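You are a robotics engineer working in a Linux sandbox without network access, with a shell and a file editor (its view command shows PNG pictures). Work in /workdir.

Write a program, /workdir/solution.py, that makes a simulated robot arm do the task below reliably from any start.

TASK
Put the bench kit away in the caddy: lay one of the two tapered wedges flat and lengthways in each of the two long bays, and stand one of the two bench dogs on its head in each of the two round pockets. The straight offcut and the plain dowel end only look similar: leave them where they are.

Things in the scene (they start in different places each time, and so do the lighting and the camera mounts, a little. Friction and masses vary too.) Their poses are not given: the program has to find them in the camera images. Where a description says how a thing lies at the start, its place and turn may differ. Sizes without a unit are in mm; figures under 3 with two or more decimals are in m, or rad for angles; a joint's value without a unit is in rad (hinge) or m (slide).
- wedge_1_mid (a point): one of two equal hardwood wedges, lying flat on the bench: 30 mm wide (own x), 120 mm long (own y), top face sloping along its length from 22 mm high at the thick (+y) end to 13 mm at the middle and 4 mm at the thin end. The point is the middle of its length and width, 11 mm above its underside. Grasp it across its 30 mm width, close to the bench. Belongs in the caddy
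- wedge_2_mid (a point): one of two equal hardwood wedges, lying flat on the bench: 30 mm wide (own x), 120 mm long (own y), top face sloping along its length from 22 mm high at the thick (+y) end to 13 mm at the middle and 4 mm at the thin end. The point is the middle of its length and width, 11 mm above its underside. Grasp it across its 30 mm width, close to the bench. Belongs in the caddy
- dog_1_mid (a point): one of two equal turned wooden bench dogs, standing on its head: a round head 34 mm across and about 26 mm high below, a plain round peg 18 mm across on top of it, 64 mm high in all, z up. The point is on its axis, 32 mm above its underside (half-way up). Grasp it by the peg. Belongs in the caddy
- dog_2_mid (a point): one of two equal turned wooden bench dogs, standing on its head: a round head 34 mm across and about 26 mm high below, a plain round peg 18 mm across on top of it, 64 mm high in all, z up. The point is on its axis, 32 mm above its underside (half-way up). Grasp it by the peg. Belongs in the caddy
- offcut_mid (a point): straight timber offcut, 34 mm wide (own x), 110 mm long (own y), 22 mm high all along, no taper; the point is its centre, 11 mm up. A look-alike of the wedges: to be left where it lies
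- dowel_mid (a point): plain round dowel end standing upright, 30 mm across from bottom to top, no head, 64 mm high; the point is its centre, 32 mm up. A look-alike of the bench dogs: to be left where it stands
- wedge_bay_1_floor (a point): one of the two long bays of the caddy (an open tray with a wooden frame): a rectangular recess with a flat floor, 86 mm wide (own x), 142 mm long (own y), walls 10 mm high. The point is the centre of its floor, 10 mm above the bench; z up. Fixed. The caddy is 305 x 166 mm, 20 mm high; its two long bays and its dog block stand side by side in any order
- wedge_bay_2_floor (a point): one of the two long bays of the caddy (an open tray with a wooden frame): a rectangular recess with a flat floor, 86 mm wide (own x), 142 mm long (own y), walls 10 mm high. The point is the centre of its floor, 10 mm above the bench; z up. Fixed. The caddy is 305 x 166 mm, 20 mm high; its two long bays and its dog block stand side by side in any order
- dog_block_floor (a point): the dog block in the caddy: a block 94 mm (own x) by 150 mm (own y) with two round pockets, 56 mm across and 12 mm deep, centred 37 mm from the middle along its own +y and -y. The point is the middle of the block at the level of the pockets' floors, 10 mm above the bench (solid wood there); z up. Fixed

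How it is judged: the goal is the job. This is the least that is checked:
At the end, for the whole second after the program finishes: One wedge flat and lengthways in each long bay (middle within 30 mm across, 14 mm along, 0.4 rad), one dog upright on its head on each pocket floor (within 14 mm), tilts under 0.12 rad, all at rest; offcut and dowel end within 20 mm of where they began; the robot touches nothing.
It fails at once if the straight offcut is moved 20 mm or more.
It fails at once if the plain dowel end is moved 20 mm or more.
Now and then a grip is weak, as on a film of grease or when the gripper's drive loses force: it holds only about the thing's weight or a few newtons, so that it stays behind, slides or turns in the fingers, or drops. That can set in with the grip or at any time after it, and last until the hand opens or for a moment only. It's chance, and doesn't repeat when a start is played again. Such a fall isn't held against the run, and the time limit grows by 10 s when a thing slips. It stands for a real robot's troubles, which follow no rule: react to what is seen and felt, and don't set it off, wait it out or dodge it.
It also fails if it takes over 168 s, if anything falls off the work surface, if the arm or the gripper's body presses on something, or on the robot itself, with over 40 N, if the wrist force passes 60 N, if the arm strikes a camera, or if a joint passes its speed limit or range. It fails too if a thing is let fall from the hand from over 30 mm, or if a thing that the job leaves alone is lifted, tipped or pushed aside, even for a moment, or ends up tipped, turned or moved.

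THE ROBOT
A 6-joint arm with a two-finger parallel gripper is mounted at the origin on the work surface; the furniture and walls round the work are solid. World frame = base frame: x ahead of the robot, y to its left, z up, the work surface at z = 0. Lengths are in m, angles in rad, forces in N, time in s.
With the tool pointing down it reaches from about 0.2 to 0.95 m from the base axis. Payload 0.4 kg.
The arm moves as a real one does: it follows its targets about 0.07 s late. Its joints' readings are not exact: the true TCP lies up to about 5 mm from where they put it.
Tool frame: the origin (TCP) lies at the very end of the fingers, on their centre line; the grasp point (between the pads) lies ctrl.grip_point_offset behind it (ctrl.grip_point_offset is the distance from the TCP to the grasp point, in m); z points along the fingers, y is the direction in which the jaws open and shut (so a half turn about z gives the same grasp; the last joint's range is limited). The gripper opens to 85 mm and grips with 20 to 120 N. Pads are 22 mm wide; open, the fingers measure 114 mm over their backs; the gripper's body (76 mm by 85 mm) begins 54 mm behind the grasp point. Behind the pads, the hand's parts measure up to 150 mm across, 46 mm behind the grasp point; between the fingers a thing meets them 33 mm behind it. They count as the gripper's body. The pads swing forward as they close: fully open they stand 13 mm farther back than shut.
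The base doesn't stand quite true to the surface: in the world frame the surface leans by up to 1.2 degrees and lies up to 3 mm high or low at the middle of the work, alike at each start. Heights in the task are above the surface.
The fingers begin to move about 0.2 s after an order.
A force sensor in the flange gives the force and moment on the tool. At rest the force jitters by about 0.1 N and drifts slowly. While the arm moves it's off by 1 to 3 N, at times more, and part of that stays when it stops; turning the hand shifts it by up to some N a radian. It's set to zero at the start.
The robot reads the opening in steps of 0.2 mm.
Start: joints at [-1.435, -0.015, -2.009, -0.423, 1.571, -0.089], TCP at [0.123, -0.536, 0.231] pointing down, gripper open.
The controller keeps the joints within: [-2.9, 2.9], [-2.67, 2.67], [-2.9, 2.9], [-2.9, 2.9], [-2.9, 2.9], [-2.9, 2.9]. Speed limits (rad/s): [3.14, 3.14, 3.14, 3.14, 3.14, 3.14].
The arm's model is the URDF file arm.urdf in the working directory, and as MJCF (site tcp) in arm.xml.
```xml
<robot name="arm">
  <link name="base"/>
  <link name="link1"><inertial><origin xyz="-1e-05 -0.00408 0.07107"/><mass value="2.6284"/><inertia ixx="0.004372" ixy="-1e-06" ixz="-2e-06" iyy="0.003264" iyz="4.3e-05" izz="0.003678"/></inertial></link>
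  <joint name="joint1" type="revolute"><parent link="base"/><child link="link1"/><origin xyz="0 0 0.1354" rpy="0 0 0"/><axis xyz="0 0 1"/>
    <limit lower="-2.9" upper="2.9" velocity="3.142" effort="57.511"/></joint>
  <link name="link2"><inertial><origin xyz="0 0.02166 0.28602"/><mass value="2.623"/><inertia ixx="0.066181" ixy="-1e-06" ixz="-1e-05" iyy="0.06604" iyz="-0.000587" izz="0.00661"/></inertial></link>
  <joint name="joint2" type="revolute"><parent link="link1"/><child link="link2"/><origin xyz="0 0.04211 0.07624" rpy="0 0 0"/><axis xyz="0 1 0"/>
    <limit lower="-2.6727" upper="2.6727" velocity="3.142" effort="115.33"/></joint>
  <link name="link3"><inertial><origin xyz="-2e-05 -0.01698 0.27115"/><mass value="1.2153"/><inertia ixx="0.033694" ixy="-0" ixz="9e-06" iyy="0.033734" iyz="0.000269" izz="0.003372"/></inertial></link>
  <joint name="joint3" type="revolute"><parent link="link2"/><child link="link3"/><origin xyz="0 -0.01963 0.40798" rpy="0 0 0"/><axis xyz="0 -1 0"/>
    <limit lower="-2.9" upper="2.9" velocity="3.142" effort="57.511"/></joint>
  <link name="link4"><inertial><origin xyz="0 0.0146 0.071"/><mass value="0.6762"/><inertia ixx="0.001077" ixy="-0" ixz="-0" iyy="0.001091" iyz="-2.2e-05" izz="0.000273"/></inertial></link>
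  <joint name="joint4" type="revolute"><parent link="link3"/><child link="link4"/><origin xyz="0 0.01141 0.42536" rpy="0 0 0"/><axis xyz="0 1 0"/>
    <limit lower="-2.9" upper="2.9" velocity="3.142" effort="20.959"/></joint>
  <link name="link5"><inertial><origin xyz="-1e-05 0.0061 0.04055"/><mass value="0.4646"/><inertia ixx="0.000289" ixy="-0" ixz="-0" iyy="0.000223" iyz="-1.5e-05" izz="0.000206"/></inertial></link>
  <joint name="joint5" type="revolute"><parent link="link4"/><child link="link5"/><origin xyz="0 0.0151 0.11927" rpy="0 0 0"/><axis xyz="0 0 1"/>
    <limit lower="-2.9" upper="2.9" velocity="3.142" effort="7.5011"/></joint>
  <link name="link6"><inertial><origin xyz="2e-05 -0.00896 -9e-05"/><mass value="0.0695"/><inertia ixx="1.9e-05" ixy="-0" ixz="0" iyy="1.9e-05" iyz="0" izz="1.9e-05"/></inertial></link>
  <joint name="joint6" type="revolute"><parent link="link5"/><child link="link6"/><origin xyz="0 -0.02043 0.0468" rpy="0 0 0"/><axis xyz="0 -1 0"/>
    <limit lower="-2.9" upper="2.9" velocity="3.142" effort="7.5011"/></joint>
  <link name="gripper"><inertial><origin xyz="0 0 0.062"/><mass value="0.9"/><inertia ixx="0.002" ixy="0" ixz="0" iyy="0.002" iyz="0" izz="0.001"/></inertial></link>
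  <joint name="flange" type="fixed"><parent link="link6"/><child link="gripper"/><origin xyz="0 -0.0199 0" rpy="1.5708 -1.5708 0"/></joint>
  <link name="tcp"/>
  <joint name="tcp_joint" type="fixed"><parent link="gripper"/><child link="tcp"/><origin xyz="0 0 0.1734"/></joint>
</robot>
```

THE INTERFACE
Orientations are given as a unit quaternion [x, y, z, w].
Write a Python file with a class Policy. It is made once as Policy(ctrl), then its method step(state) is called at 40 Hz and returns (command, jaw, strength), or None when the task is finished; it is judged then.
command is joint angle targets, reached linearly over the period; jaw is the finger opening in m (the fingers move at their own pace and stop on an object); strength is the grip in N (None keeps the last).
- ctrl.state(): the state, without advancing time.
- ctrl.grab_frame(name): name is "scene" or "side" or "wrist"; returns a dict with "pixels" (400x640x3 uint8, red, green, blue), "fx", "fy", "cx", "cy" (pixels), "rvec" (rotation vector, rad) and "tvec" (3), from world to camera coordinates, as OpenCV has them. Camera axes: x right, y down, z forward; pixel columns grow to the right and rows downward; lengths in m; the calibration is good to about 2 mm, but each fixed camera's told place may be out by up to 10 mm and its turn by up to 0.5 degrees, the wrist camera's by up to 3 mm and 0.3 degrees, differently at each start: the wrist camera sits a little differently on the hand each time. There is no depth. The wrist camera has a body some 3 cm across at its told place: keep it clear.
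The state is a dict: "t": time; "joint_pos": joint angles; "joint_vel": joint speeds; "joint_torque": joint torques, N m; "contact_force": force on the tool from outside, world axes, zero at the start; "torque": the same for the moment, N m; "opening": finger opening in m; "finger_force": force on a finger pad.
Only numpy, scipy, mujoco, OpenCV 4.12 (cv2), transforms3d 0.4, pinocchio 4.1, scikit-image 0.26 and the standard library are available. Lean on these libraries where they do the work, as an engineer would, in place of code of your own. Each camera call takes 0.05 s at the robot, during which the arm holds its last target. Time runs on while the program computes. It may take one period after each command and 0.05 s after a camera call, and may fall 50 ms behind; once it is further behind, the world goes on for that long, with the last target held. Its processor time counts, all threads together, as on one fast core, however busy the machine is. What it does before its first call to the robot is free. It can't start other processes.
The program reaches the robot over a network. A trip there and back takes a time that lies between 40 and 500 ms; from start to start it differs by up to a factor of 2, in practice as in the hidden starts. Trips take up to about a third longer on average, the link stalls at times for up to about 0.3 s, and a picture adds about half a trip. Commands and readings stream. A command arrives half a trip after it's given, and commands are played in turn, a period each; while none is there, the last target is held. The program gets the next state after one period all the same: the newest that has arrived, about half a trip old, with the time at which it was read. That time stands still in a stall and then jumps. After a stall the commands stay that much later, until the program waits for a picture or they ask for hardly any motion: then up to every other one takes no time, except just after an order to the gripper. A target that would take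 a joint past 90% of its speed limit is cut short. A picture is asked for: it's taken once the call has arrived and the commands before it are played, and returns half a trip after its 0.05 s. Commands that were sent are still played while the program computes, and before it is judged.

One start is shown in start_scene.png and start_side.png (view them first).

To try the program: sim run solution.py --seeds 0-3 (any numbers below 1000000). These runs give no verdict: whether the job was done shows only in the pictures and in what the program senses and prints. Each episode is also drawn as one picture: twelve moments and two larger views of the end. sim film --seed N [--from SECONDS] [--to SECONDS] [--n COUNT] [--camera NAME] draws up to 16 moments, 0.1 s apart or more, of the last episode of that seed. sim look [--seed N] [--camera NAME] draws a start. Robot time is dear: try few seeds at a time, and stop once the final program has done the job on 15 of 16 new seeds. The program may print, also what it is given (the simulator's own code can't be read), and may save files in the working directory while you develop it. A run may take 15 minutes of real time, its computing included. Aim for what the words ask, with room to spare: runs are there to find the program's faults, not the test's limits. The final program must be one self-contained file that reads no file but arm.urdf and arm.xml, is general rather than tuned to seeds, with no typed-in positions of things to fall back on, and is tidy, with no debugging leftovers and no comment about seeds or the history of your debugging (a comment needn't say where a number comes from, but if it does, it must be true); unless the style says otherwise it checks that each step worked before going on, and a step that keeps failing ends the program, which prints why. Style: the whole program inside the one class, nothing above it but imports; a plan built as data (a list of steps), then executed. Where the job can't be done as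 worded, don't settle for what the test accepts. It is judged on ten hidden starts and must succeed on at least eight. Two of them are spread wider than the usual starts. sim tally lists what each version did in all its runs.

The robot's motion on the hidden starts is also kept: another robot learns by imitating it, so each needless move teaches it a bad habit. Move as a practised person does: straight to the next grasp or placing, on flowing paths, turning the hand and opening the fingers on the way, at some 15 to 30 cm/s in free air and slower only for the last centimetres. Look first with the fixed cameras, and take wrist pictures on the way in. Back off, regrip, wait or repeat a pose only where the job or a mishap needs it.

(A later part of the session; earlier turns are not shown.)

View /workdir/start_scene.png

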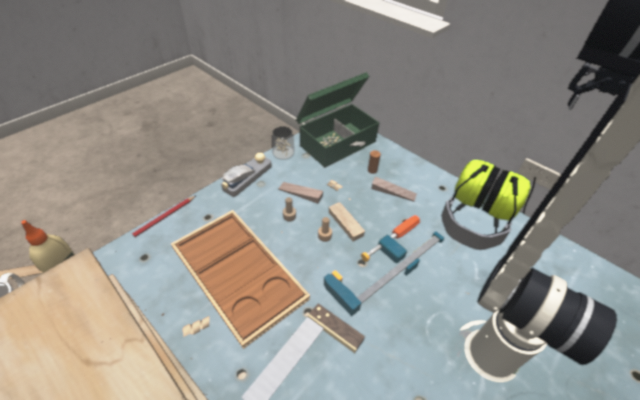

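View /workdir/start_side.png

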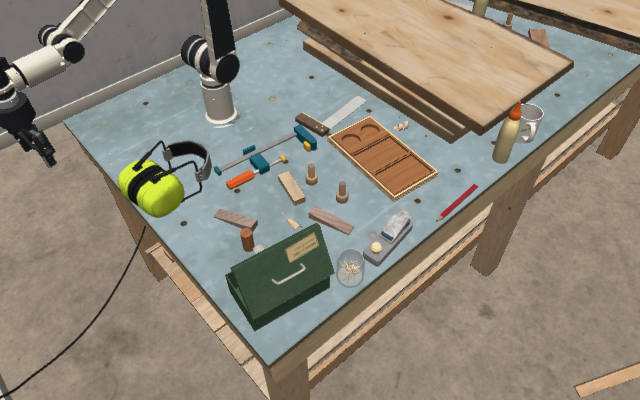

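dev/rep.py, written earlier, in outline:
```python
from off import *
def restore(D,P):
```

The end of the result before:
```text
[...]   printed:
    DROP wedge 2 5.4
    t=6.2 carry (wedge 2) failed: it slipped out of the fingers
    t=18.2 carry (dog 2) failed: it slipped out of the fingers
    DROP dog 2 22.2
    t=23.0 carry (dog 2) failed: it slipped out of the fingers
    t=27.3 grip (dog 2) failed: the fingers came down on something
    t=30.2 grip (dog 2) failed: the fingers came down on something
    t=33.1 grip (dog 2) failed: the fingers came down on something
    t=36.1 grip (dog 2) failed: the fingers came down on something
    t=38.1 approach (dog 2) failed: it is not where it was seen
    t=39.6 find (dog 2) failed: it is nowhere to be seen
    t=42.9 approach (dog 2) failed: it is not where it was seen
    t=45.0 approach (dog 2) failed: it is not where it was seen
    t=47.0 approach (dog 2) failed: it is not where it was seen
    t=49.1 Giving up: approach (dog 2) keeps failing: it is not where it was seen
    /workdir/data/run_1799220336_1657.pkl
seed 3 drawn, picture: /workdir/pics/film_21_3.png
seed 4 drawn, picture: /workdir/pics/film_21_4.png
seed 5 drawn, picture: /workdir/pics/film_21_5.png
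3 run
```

```bash
cd /workdir; python3 - <<'E'
import sys,glob; sys.path.insert(0,'dev')
from rep import *
go(sorted(glob.glob('data/run_*')),lambda P:(P['name']=='wrist' and (P['act'][1]=='wedge 1' and P['st']['t']<13 or P['act'][1]=='dog 2' and P['st']['t']>17)) or 17<P['st']['t']<18)
E
```

View /workdir/pics/p.png

```bash
cd /workdir; sim film --seed 3 --from 52 --to 76 --n 16 --camera wrist
```

```text
data/run_1799220293_1656.pkl cpu [('_approach', 0.52), ('_approach', 0.34), ('_approach', 0.22), ('_approach', 0.27), ('_approach', 0.23), ('_find', 0.53), ('_find', 0.42), ('_find', 0.48), ('_find', 0.48), ('_find', 0.47)]
  3.0 _approach wedge 1 wrist [0.97, 0.12, 0.4] at [ 0.4038 -0.2529 -0.0053] d [0.0001 0.0067] n [0. 0. 1.]
  8.0 _find wedge 1 wrist [0.94, 0.06, 0.14, 0.14, 0.23, 0.32, 0.13, 0.14]
  9.6 _approach wedge 1 wrist [0.9, 0.14]
 10.7 _find wedge 1 wrist [0.94, 0.11, 0.47, 0.48, 0.05, 0.43, 0.52, 0.02, 0.06] at [ 0.4119 -0.0407  0.0016] d [-0.0274 -0.0336] n [-0.   -0.01  1.  ]
 11.8 _approach wedge 1 wrist [0.9, 0.15, 0.02, 0.25]
 12.9 _find wedge 1 wrist [0.85, 0.94, 0.07, 0.53, 0.59, 0.18, 0.3, 0.01, 0.06] at [ 0.4371 -0.0035 -0.0037] d [0.0252 0.0372] n [0.13 0.2  0.97]
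 17.3 _find wedge 1 wrist [0.88, 0.07, 0.18, 0.26, 0.02, 0.12, 0.54, 0.61]
 17.6 _find wedge 1 scene [0.76, 0.77, 0.14, 0.2, 0.26, 0.13, 0.16, 0.17, 0.27]
 17.9 _find wedge 1 side [0.96, 0.15, 0.07, 0.1, 0.23, 0.28, 0.41, 0.49]
data/run_1799220336_1657.pkl cpu [('_approach', 0.54), ('_approach', 0.23), ('_approach', 0.15), ('_approach', 0.28), ('_find', 0.46), ('_approach', 0.13), ('_approach', 0.14), ('_approach', 0.13), ('_approach', 0.13)]
 19.1 _find dog 2 wrist [0.9, 0.19, 0.0, 0.05, 0.1, 0.13, 0.16, 0.24] at [ 0.536  -0.0587 -0.0023] d [-0.0061 -0.0073] n [-0.   -0.01  1.  ]
 20.1 _approach dog 2 wrist [0.78, 0.8, 0.09] at [ 0.5359 -0.059  -0.0021] d [-0.     -0.0003] n [-0.   -0.01  1.  ]
 23.8 _find dog 2 wrist [0.05, 0.07, 0.35, 0.46, 0.1, 0.11, 0.15, 0.16]
 26.1 _approach dog 2 wrist [0.57, 0.74] at [0.6173 0.0833 0.0222] d [0.002  0.0019] n [ 0.97  0.13 -0.21]
 29.0 _approach dog 2 wrist [0.57, 0.73] at [0.6166 0.083  0.0212] d [-0.0006 -0.0004] n [ 0.97  0.14 -0.2 ]
 31.9 _approach dog 2 wrist [0.58, 0.75] at [0.617  0.0829 0.0216] d [ 0.0003 -0.    ] n [ 0.97  0.14 -0.19]
 34.9 _approach dog 2 wrist [0.34, 0.54] at [0.6164 0.0831 0.0206] d [-0.0005  0.0001] n [ 0.97  0.15 -0.2 ]
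 38.1 _approach dog 2 wrist [0.29, 0.34]
 39.1 _find dog 2 wrist [0.07, 0.17, 0.03, 0.05, 0.07, 0.11, 0.31, 0.31]
 41.3 _find dog 2 wrist [0.04, 0.05, 0.71, 0.78, 0.03, 0.05, 0.18, 0.23] at [0.6126 0.0818 0.02  ] d [-0.0038 -0.0013] n [ 0.98  0.13 -0.13]
 42.9 _approach dog 2 wrist [0.24, 0.35]
 43.9 _find dog 2 wrist [0.15, 0.21, 0.63, 0.7, 0.04, 0.19, 0.29, 0.27] at [0.6176 0.0827 0.016 ] d [0.005  0.0009] n [ 0.99  0.13 -0.05]
 45.0 _approach dog 2 wrist [0.28, 0.34]
 46.0 _find dog 2 wrist [0.07, 0.17, 0.65, 0.76, 0.07, 0.11, 0.01, 0.02] at [0.617  0.0823 0.0217] d [-0.0006 -0.0004] n [ 0.98  0.14 -0.11]
 47.0 _approach dog 2 wrist [0.24, 0.35]
 48.0 _find dog 2 wrist [0.09, 0.16, 0.65, 0.78, 0.06, 0.14, 0.73, 0.76] at [0.6171 0.0825 0.0213] d [0.0001 0.0002] n [ 0.99  0.13 -0.1 ]
 49.1 _approach dog 2 wrist [0.25, 0.33]
```

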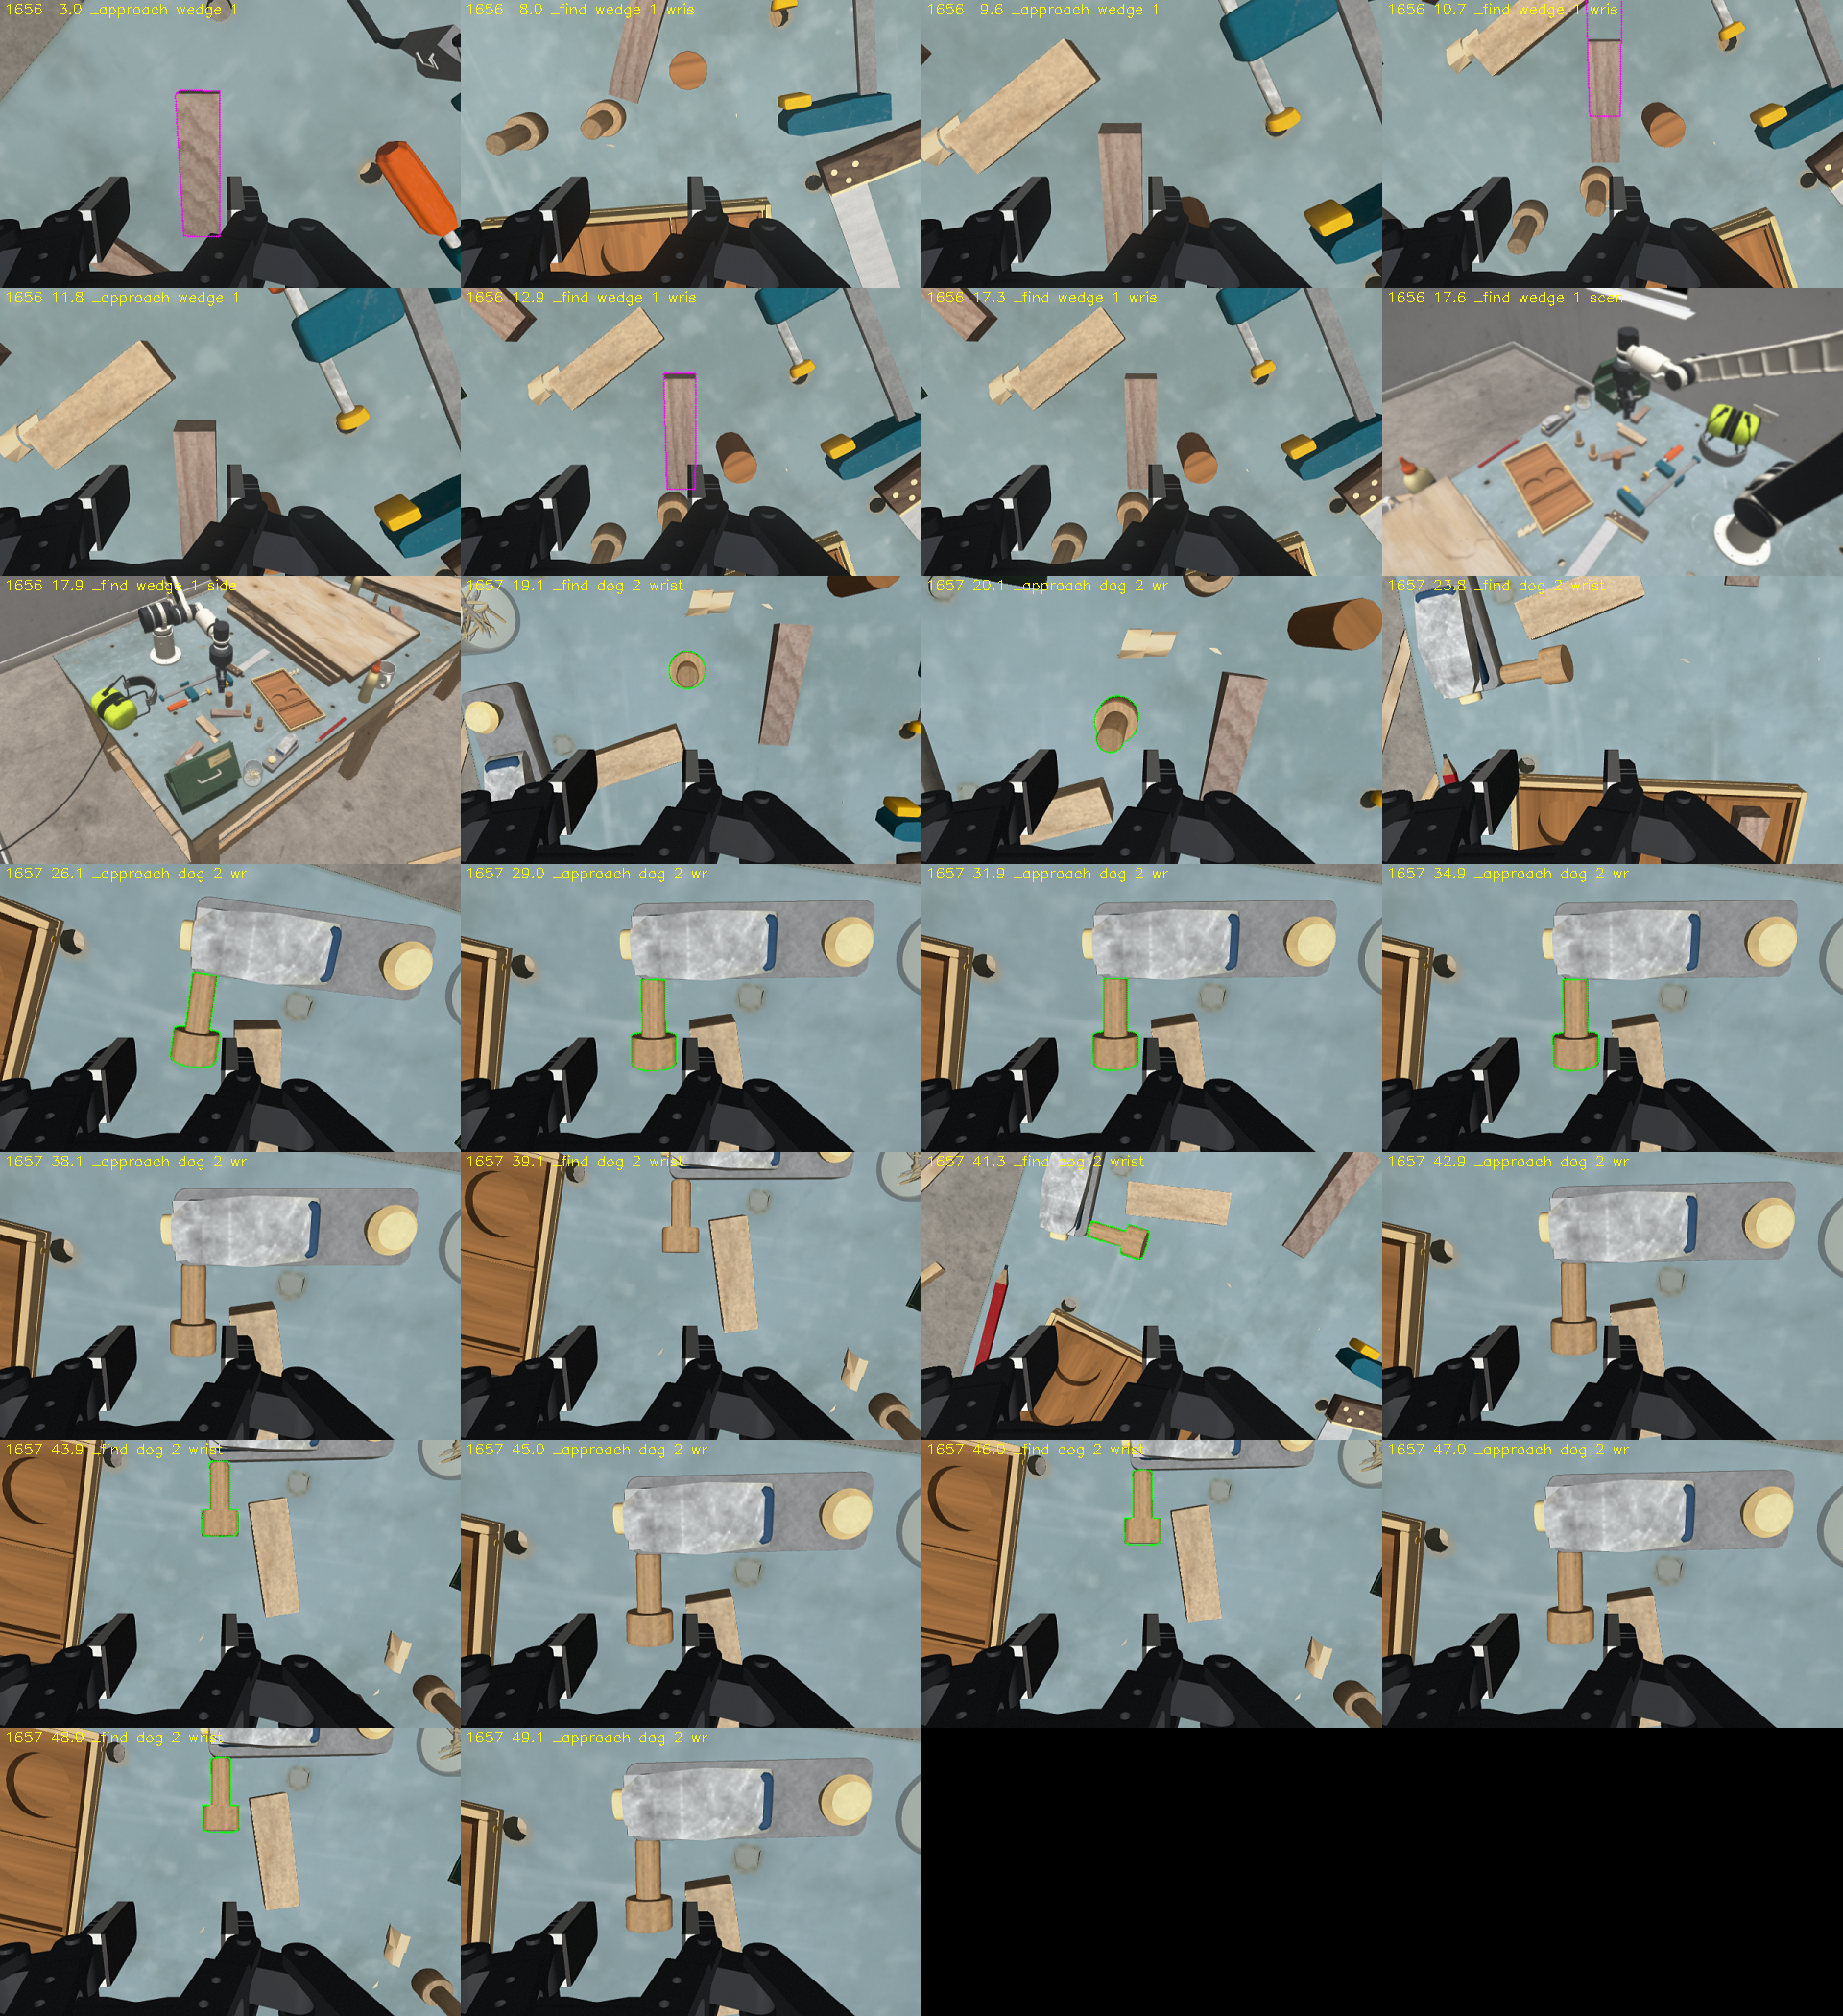

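```text
picture: /workdir/pics/part_0_3.png
```

View /workdir/pics/part_0_3.png

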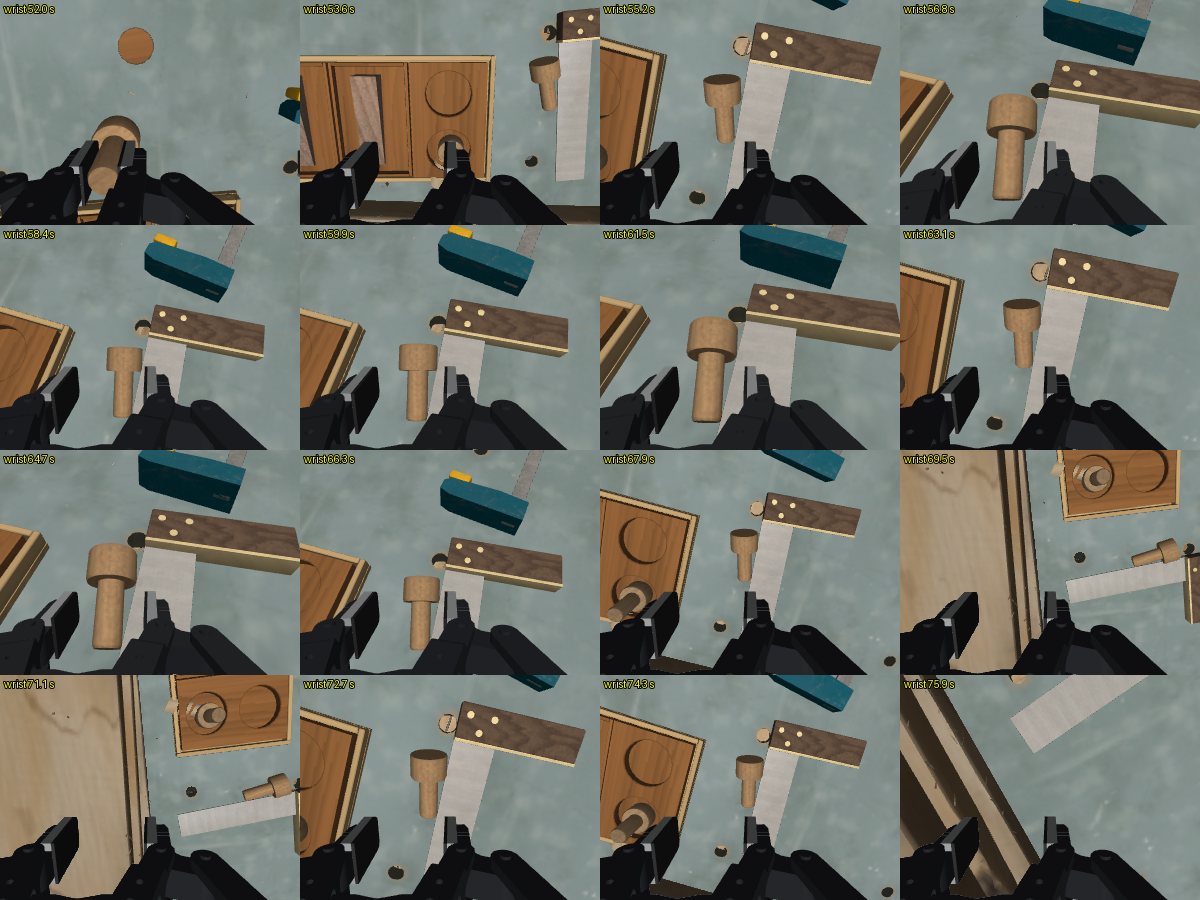

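```bash
cd /workdir; cat > dev/d3.py <<'E'
from rep import *
D=pickle.load(open(glob.glob('data/run_*1657.pkl')[0],'rb'))
ims=[]
for P in D['P']:
    if P['name']=='wrist' and round(P['st']['t']) in (24,26,35,38,39,45):
        p,v,t=restore(D,P)
        f=p._frame((.617,.083,.021),.14,1.78)
        g,s=p._fit(v,'dog',f,(.01,.01,.005,.1,.1,.2),(14,8,4,3,2))
        px=p._project(v,p._apply(g,p._inside('dog')))[None]
        print(P['st']['t'],p.bench_colour,s,p._fill(v,'dog',g),np.median(p._sample(v.warmth,px)),np.median(p._sample(v.pinkness,px)),g[:3,3],g[:3,2],p.plane)
        pr=p._proposals(v,'dog',p._rests('dog',True),lambda x:np.linalg.norm(x-f[:2,3],axis=1)<.06,2)
        ims.append(np.hstack([draw(p,v,[('dog',x) for x in pr],1),np.repeat((p._foreground(v,'dog')*255).astype(np.uint8)[...,None],3,2),np.repeat((p._likeness(v,'dog')*255).astype(np.uint8)[...,None],3,2)]))
cv2.imwrite('pics/p.png',np.vstack(ims[:4])[...,::-1])
for st,p,j,a,c in D['L']:
    if 26.7<st['t']<27.6: print(round(st['t'],2),p.round(3),round(st['opening'],4),round(st['finger_force'],1),st['contact_force'].round(1))
E
python3 dev/d3.py
```

View /workdir/pics/p.png

```text
23.8333 [-0.1407 -0.0252  5.1813] 0.8273873593879763 0.7253793478012085 0.6541766 0.021797989 [0.6111 0.0831 0.0209] [ 0.9829  0.132  -0.1287] [-0.0015  0.0035  0.0114]
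26.1083 [-0.1415 -0.0262  5.1178] 0.870443664987017 0.7116441130638123 0.65729403 0.022852156 [0.6173 0.0833 0.0225] [ 0.9658  0.135  -0.2212] [-0.0015  0.0035  0.0114]
34.9333 [-0.1415 -0.0264  5.1145] 0.6412265674142318 0.7141024470329285 0.65617377 0.021372713 [0.6164 0.0831 0.0206] [ 0.9678  0.1478 -0.2039] [-0.0015  0.0035  0.0114]
38.075 [-0.1415 -0.0267  5.115 ] 0.3752499526669543 0.6827722787857056 0.6532051 0.013927106 [0.6145 0.0844 0.0178] [ 0.9648  0.147  -0.2179] [-0.0015  0.0035  0.0114]
39.0917 [-0.1424 -0.0256  5.1267] 0.8693271391368299 0.767584502696991 0.6546353 0.024249196 [0.6169 0.0824 0.021 ] [ 0.984   0.1357 -0.1155] [-0.0015  0.0035  0.0114]
44.9583 [-0.1416 -0.0266  5.1132] 0.3814820265609374 0.6820796132087708 0.6657572 0.015962413 [0.6153 0.0803 0.0205] [ 0.9469  0.1449 -0.2871] [-0.0015  0.0035  0.0114]
26.73 [0.655 0.09  0.068 0.174 0.683 0.   ] 0.042 0.0 [ 0.6 -2.8  1.7]
26.76 [0.655 0.089 0.067 0.168 0.719 0.   ] 0.042 0.0 [ 1.2 -2.8  1.2]
26.78 [0.655 0.089 0.065 0.162 0.752 0.   ] 0.042 0.0 [-0.1 -2.3  1.3]
26.81 [0.655 0.089 0.063 0.157 0.783 0.   ] 0.042 0.0 [ 0.5 -2.9  1.3]
26.83 [0.655 0.089 0.061 0.152 0.81  0.   ] 0.042 0.0 [ 1.2 -2.8  1. ]
26.86 [0.655 0.089 0.059 0.148 0.834 0.   ] 0.042 0.0 [ 2.4 -2.4  1.2]
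26.88 [0.655 0.089 0.056 0.145 0.853 0.   ] 0.042 0.0 [ 1.6 -1.8  2.1]
26.91 [0.655 0.089 0.053 0.143 0.868 0.   ] 0.042 0.0 [ 2.5 -2.   1.8]
26.93 [0.655 0.089 0.05  0.141 0.878 0.   ] 0.042 0.0 [ 2.3 -2.4  2.1]
26.96 [0.655 0.089 0.047 0.14  0.885 0.   ] 0.042 0.0 [ 3.2 -2.1  1.4]
26.98 [0.655 0.089 0.043 0.139 0.89  0.   ] 0.042 0.0 [ 3.3 -2.8  0.9]
27.01 [0.655 0.089 0.039 0.139 0.892 0.   ] 0.042 0.0 [ 3.3 -1.6  0.6]
27.03 [0.655 0.089 0.036 0.138 0.893 0.   ] 0.042 0.0 [ 3.9 -2.4  0.5]
27.06 [0.655 0.089 0.032 0.138 0.893 0.   ] 0.042 0.0 [ 4.4 -3.   0.5]
27.08 [0.655 0.089 0.029 0.138 0.893 0.   ] 0.042 0.0 [ 3.8 -2.7  1.2]
27.11 [0.655 0.089 0.027 0.138 0.893 0.   ] 0.042 0.0 [ 4.3 -2.3  0.9]
27.12 [0.655 0.089 0.024 0.138 0.893 0.   ] 0.042 0.0 [ 3.8 -2.7  1.2]
27.16 [0.655 0.089 0.03  0.138 0.893 0.   ] 0.042 17.8 [ 2.   1.2 37.8]
27.18 [0.655 0.089 0.035 0.138 0.893 0.   ] 0.042 15.9 [-11.5  -2.6  30.9]
27.21 [0.655 0.089 0.04  0.138 0.893 0.   ] 0.042 27.9 [-15.    0.9  54.6]
27.23 [0.655 0.089 0.046 0.138 0.893 0.   ] 0.042 22.1 [-23.   -3.7  39.5]
27.26 [0.655 0.089 0.046 0.138 0.893 0.   ] 0.042 28.0 [-22.8  -2.6  52.2]
27.28 [0.655 0.089 0.046 0.138 0.893 0.   ] 0.042 29.4 [-26.3  -2.8  53.5]
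27.31 [0.655 0.089 0.046 0.138 0.893 0.   ] 0.042 26.6 [-25.2  -3.1  46.4]
27.33 [0.655 0.089 0.047 0.138 0.893 0.   ] 0.042 23.6 [-19.8  -2.6  40.8]
27.36 [0.655 0.089 0.047 0.138 0.893 0.   ] 0.042 9.7 [-11.3  -3.2  14.5]
27.38 [0.655 0.089 0.048 0.138 0.893 0.   ] 0.042 2.9 [-3.9 -3.5  2.9]
27.41 [0.655 0.089 0.05  0.138 0.893 0.   ] 0.042 1.7 [ 0.2 -3.   2.3]
27.43 [0.655 0.089 0.052 0.138 0.893 0.   ] 0.042 0.6 [ 1.7 -2.7  0.9]
27.46 [0.655 0.089 0.054 0.138 0.893 0.   ] 0.042 0.2 [ 2.8 -2.6  0.6]
27.48 [0.655 0.089 0.057 0.138 0.893 0.   ] 0.042 0.0 [ 3.1 -2.3  0.3]
27.51 [0.655 0.089 0.061 0.138 0.893 0.   ] 0.042 0.0 [ 3.1 -2.5  0.7]
27.53 [0.655 0.089 0.064 0.138 0.893 0.   ] 0.042 0.0 [ 3.1 -2.1  0.3]
27.56 [0.655 0.089 0.068 0.138 0.893 0.   ] 0.042 0.0 [ 3.5 -2.3  0.3]
27.58 [0.655 0.089 0.072 0.138 0.893 0.   ] 0.042 0.0 [ 3.2 -2.7 -0.3]
```

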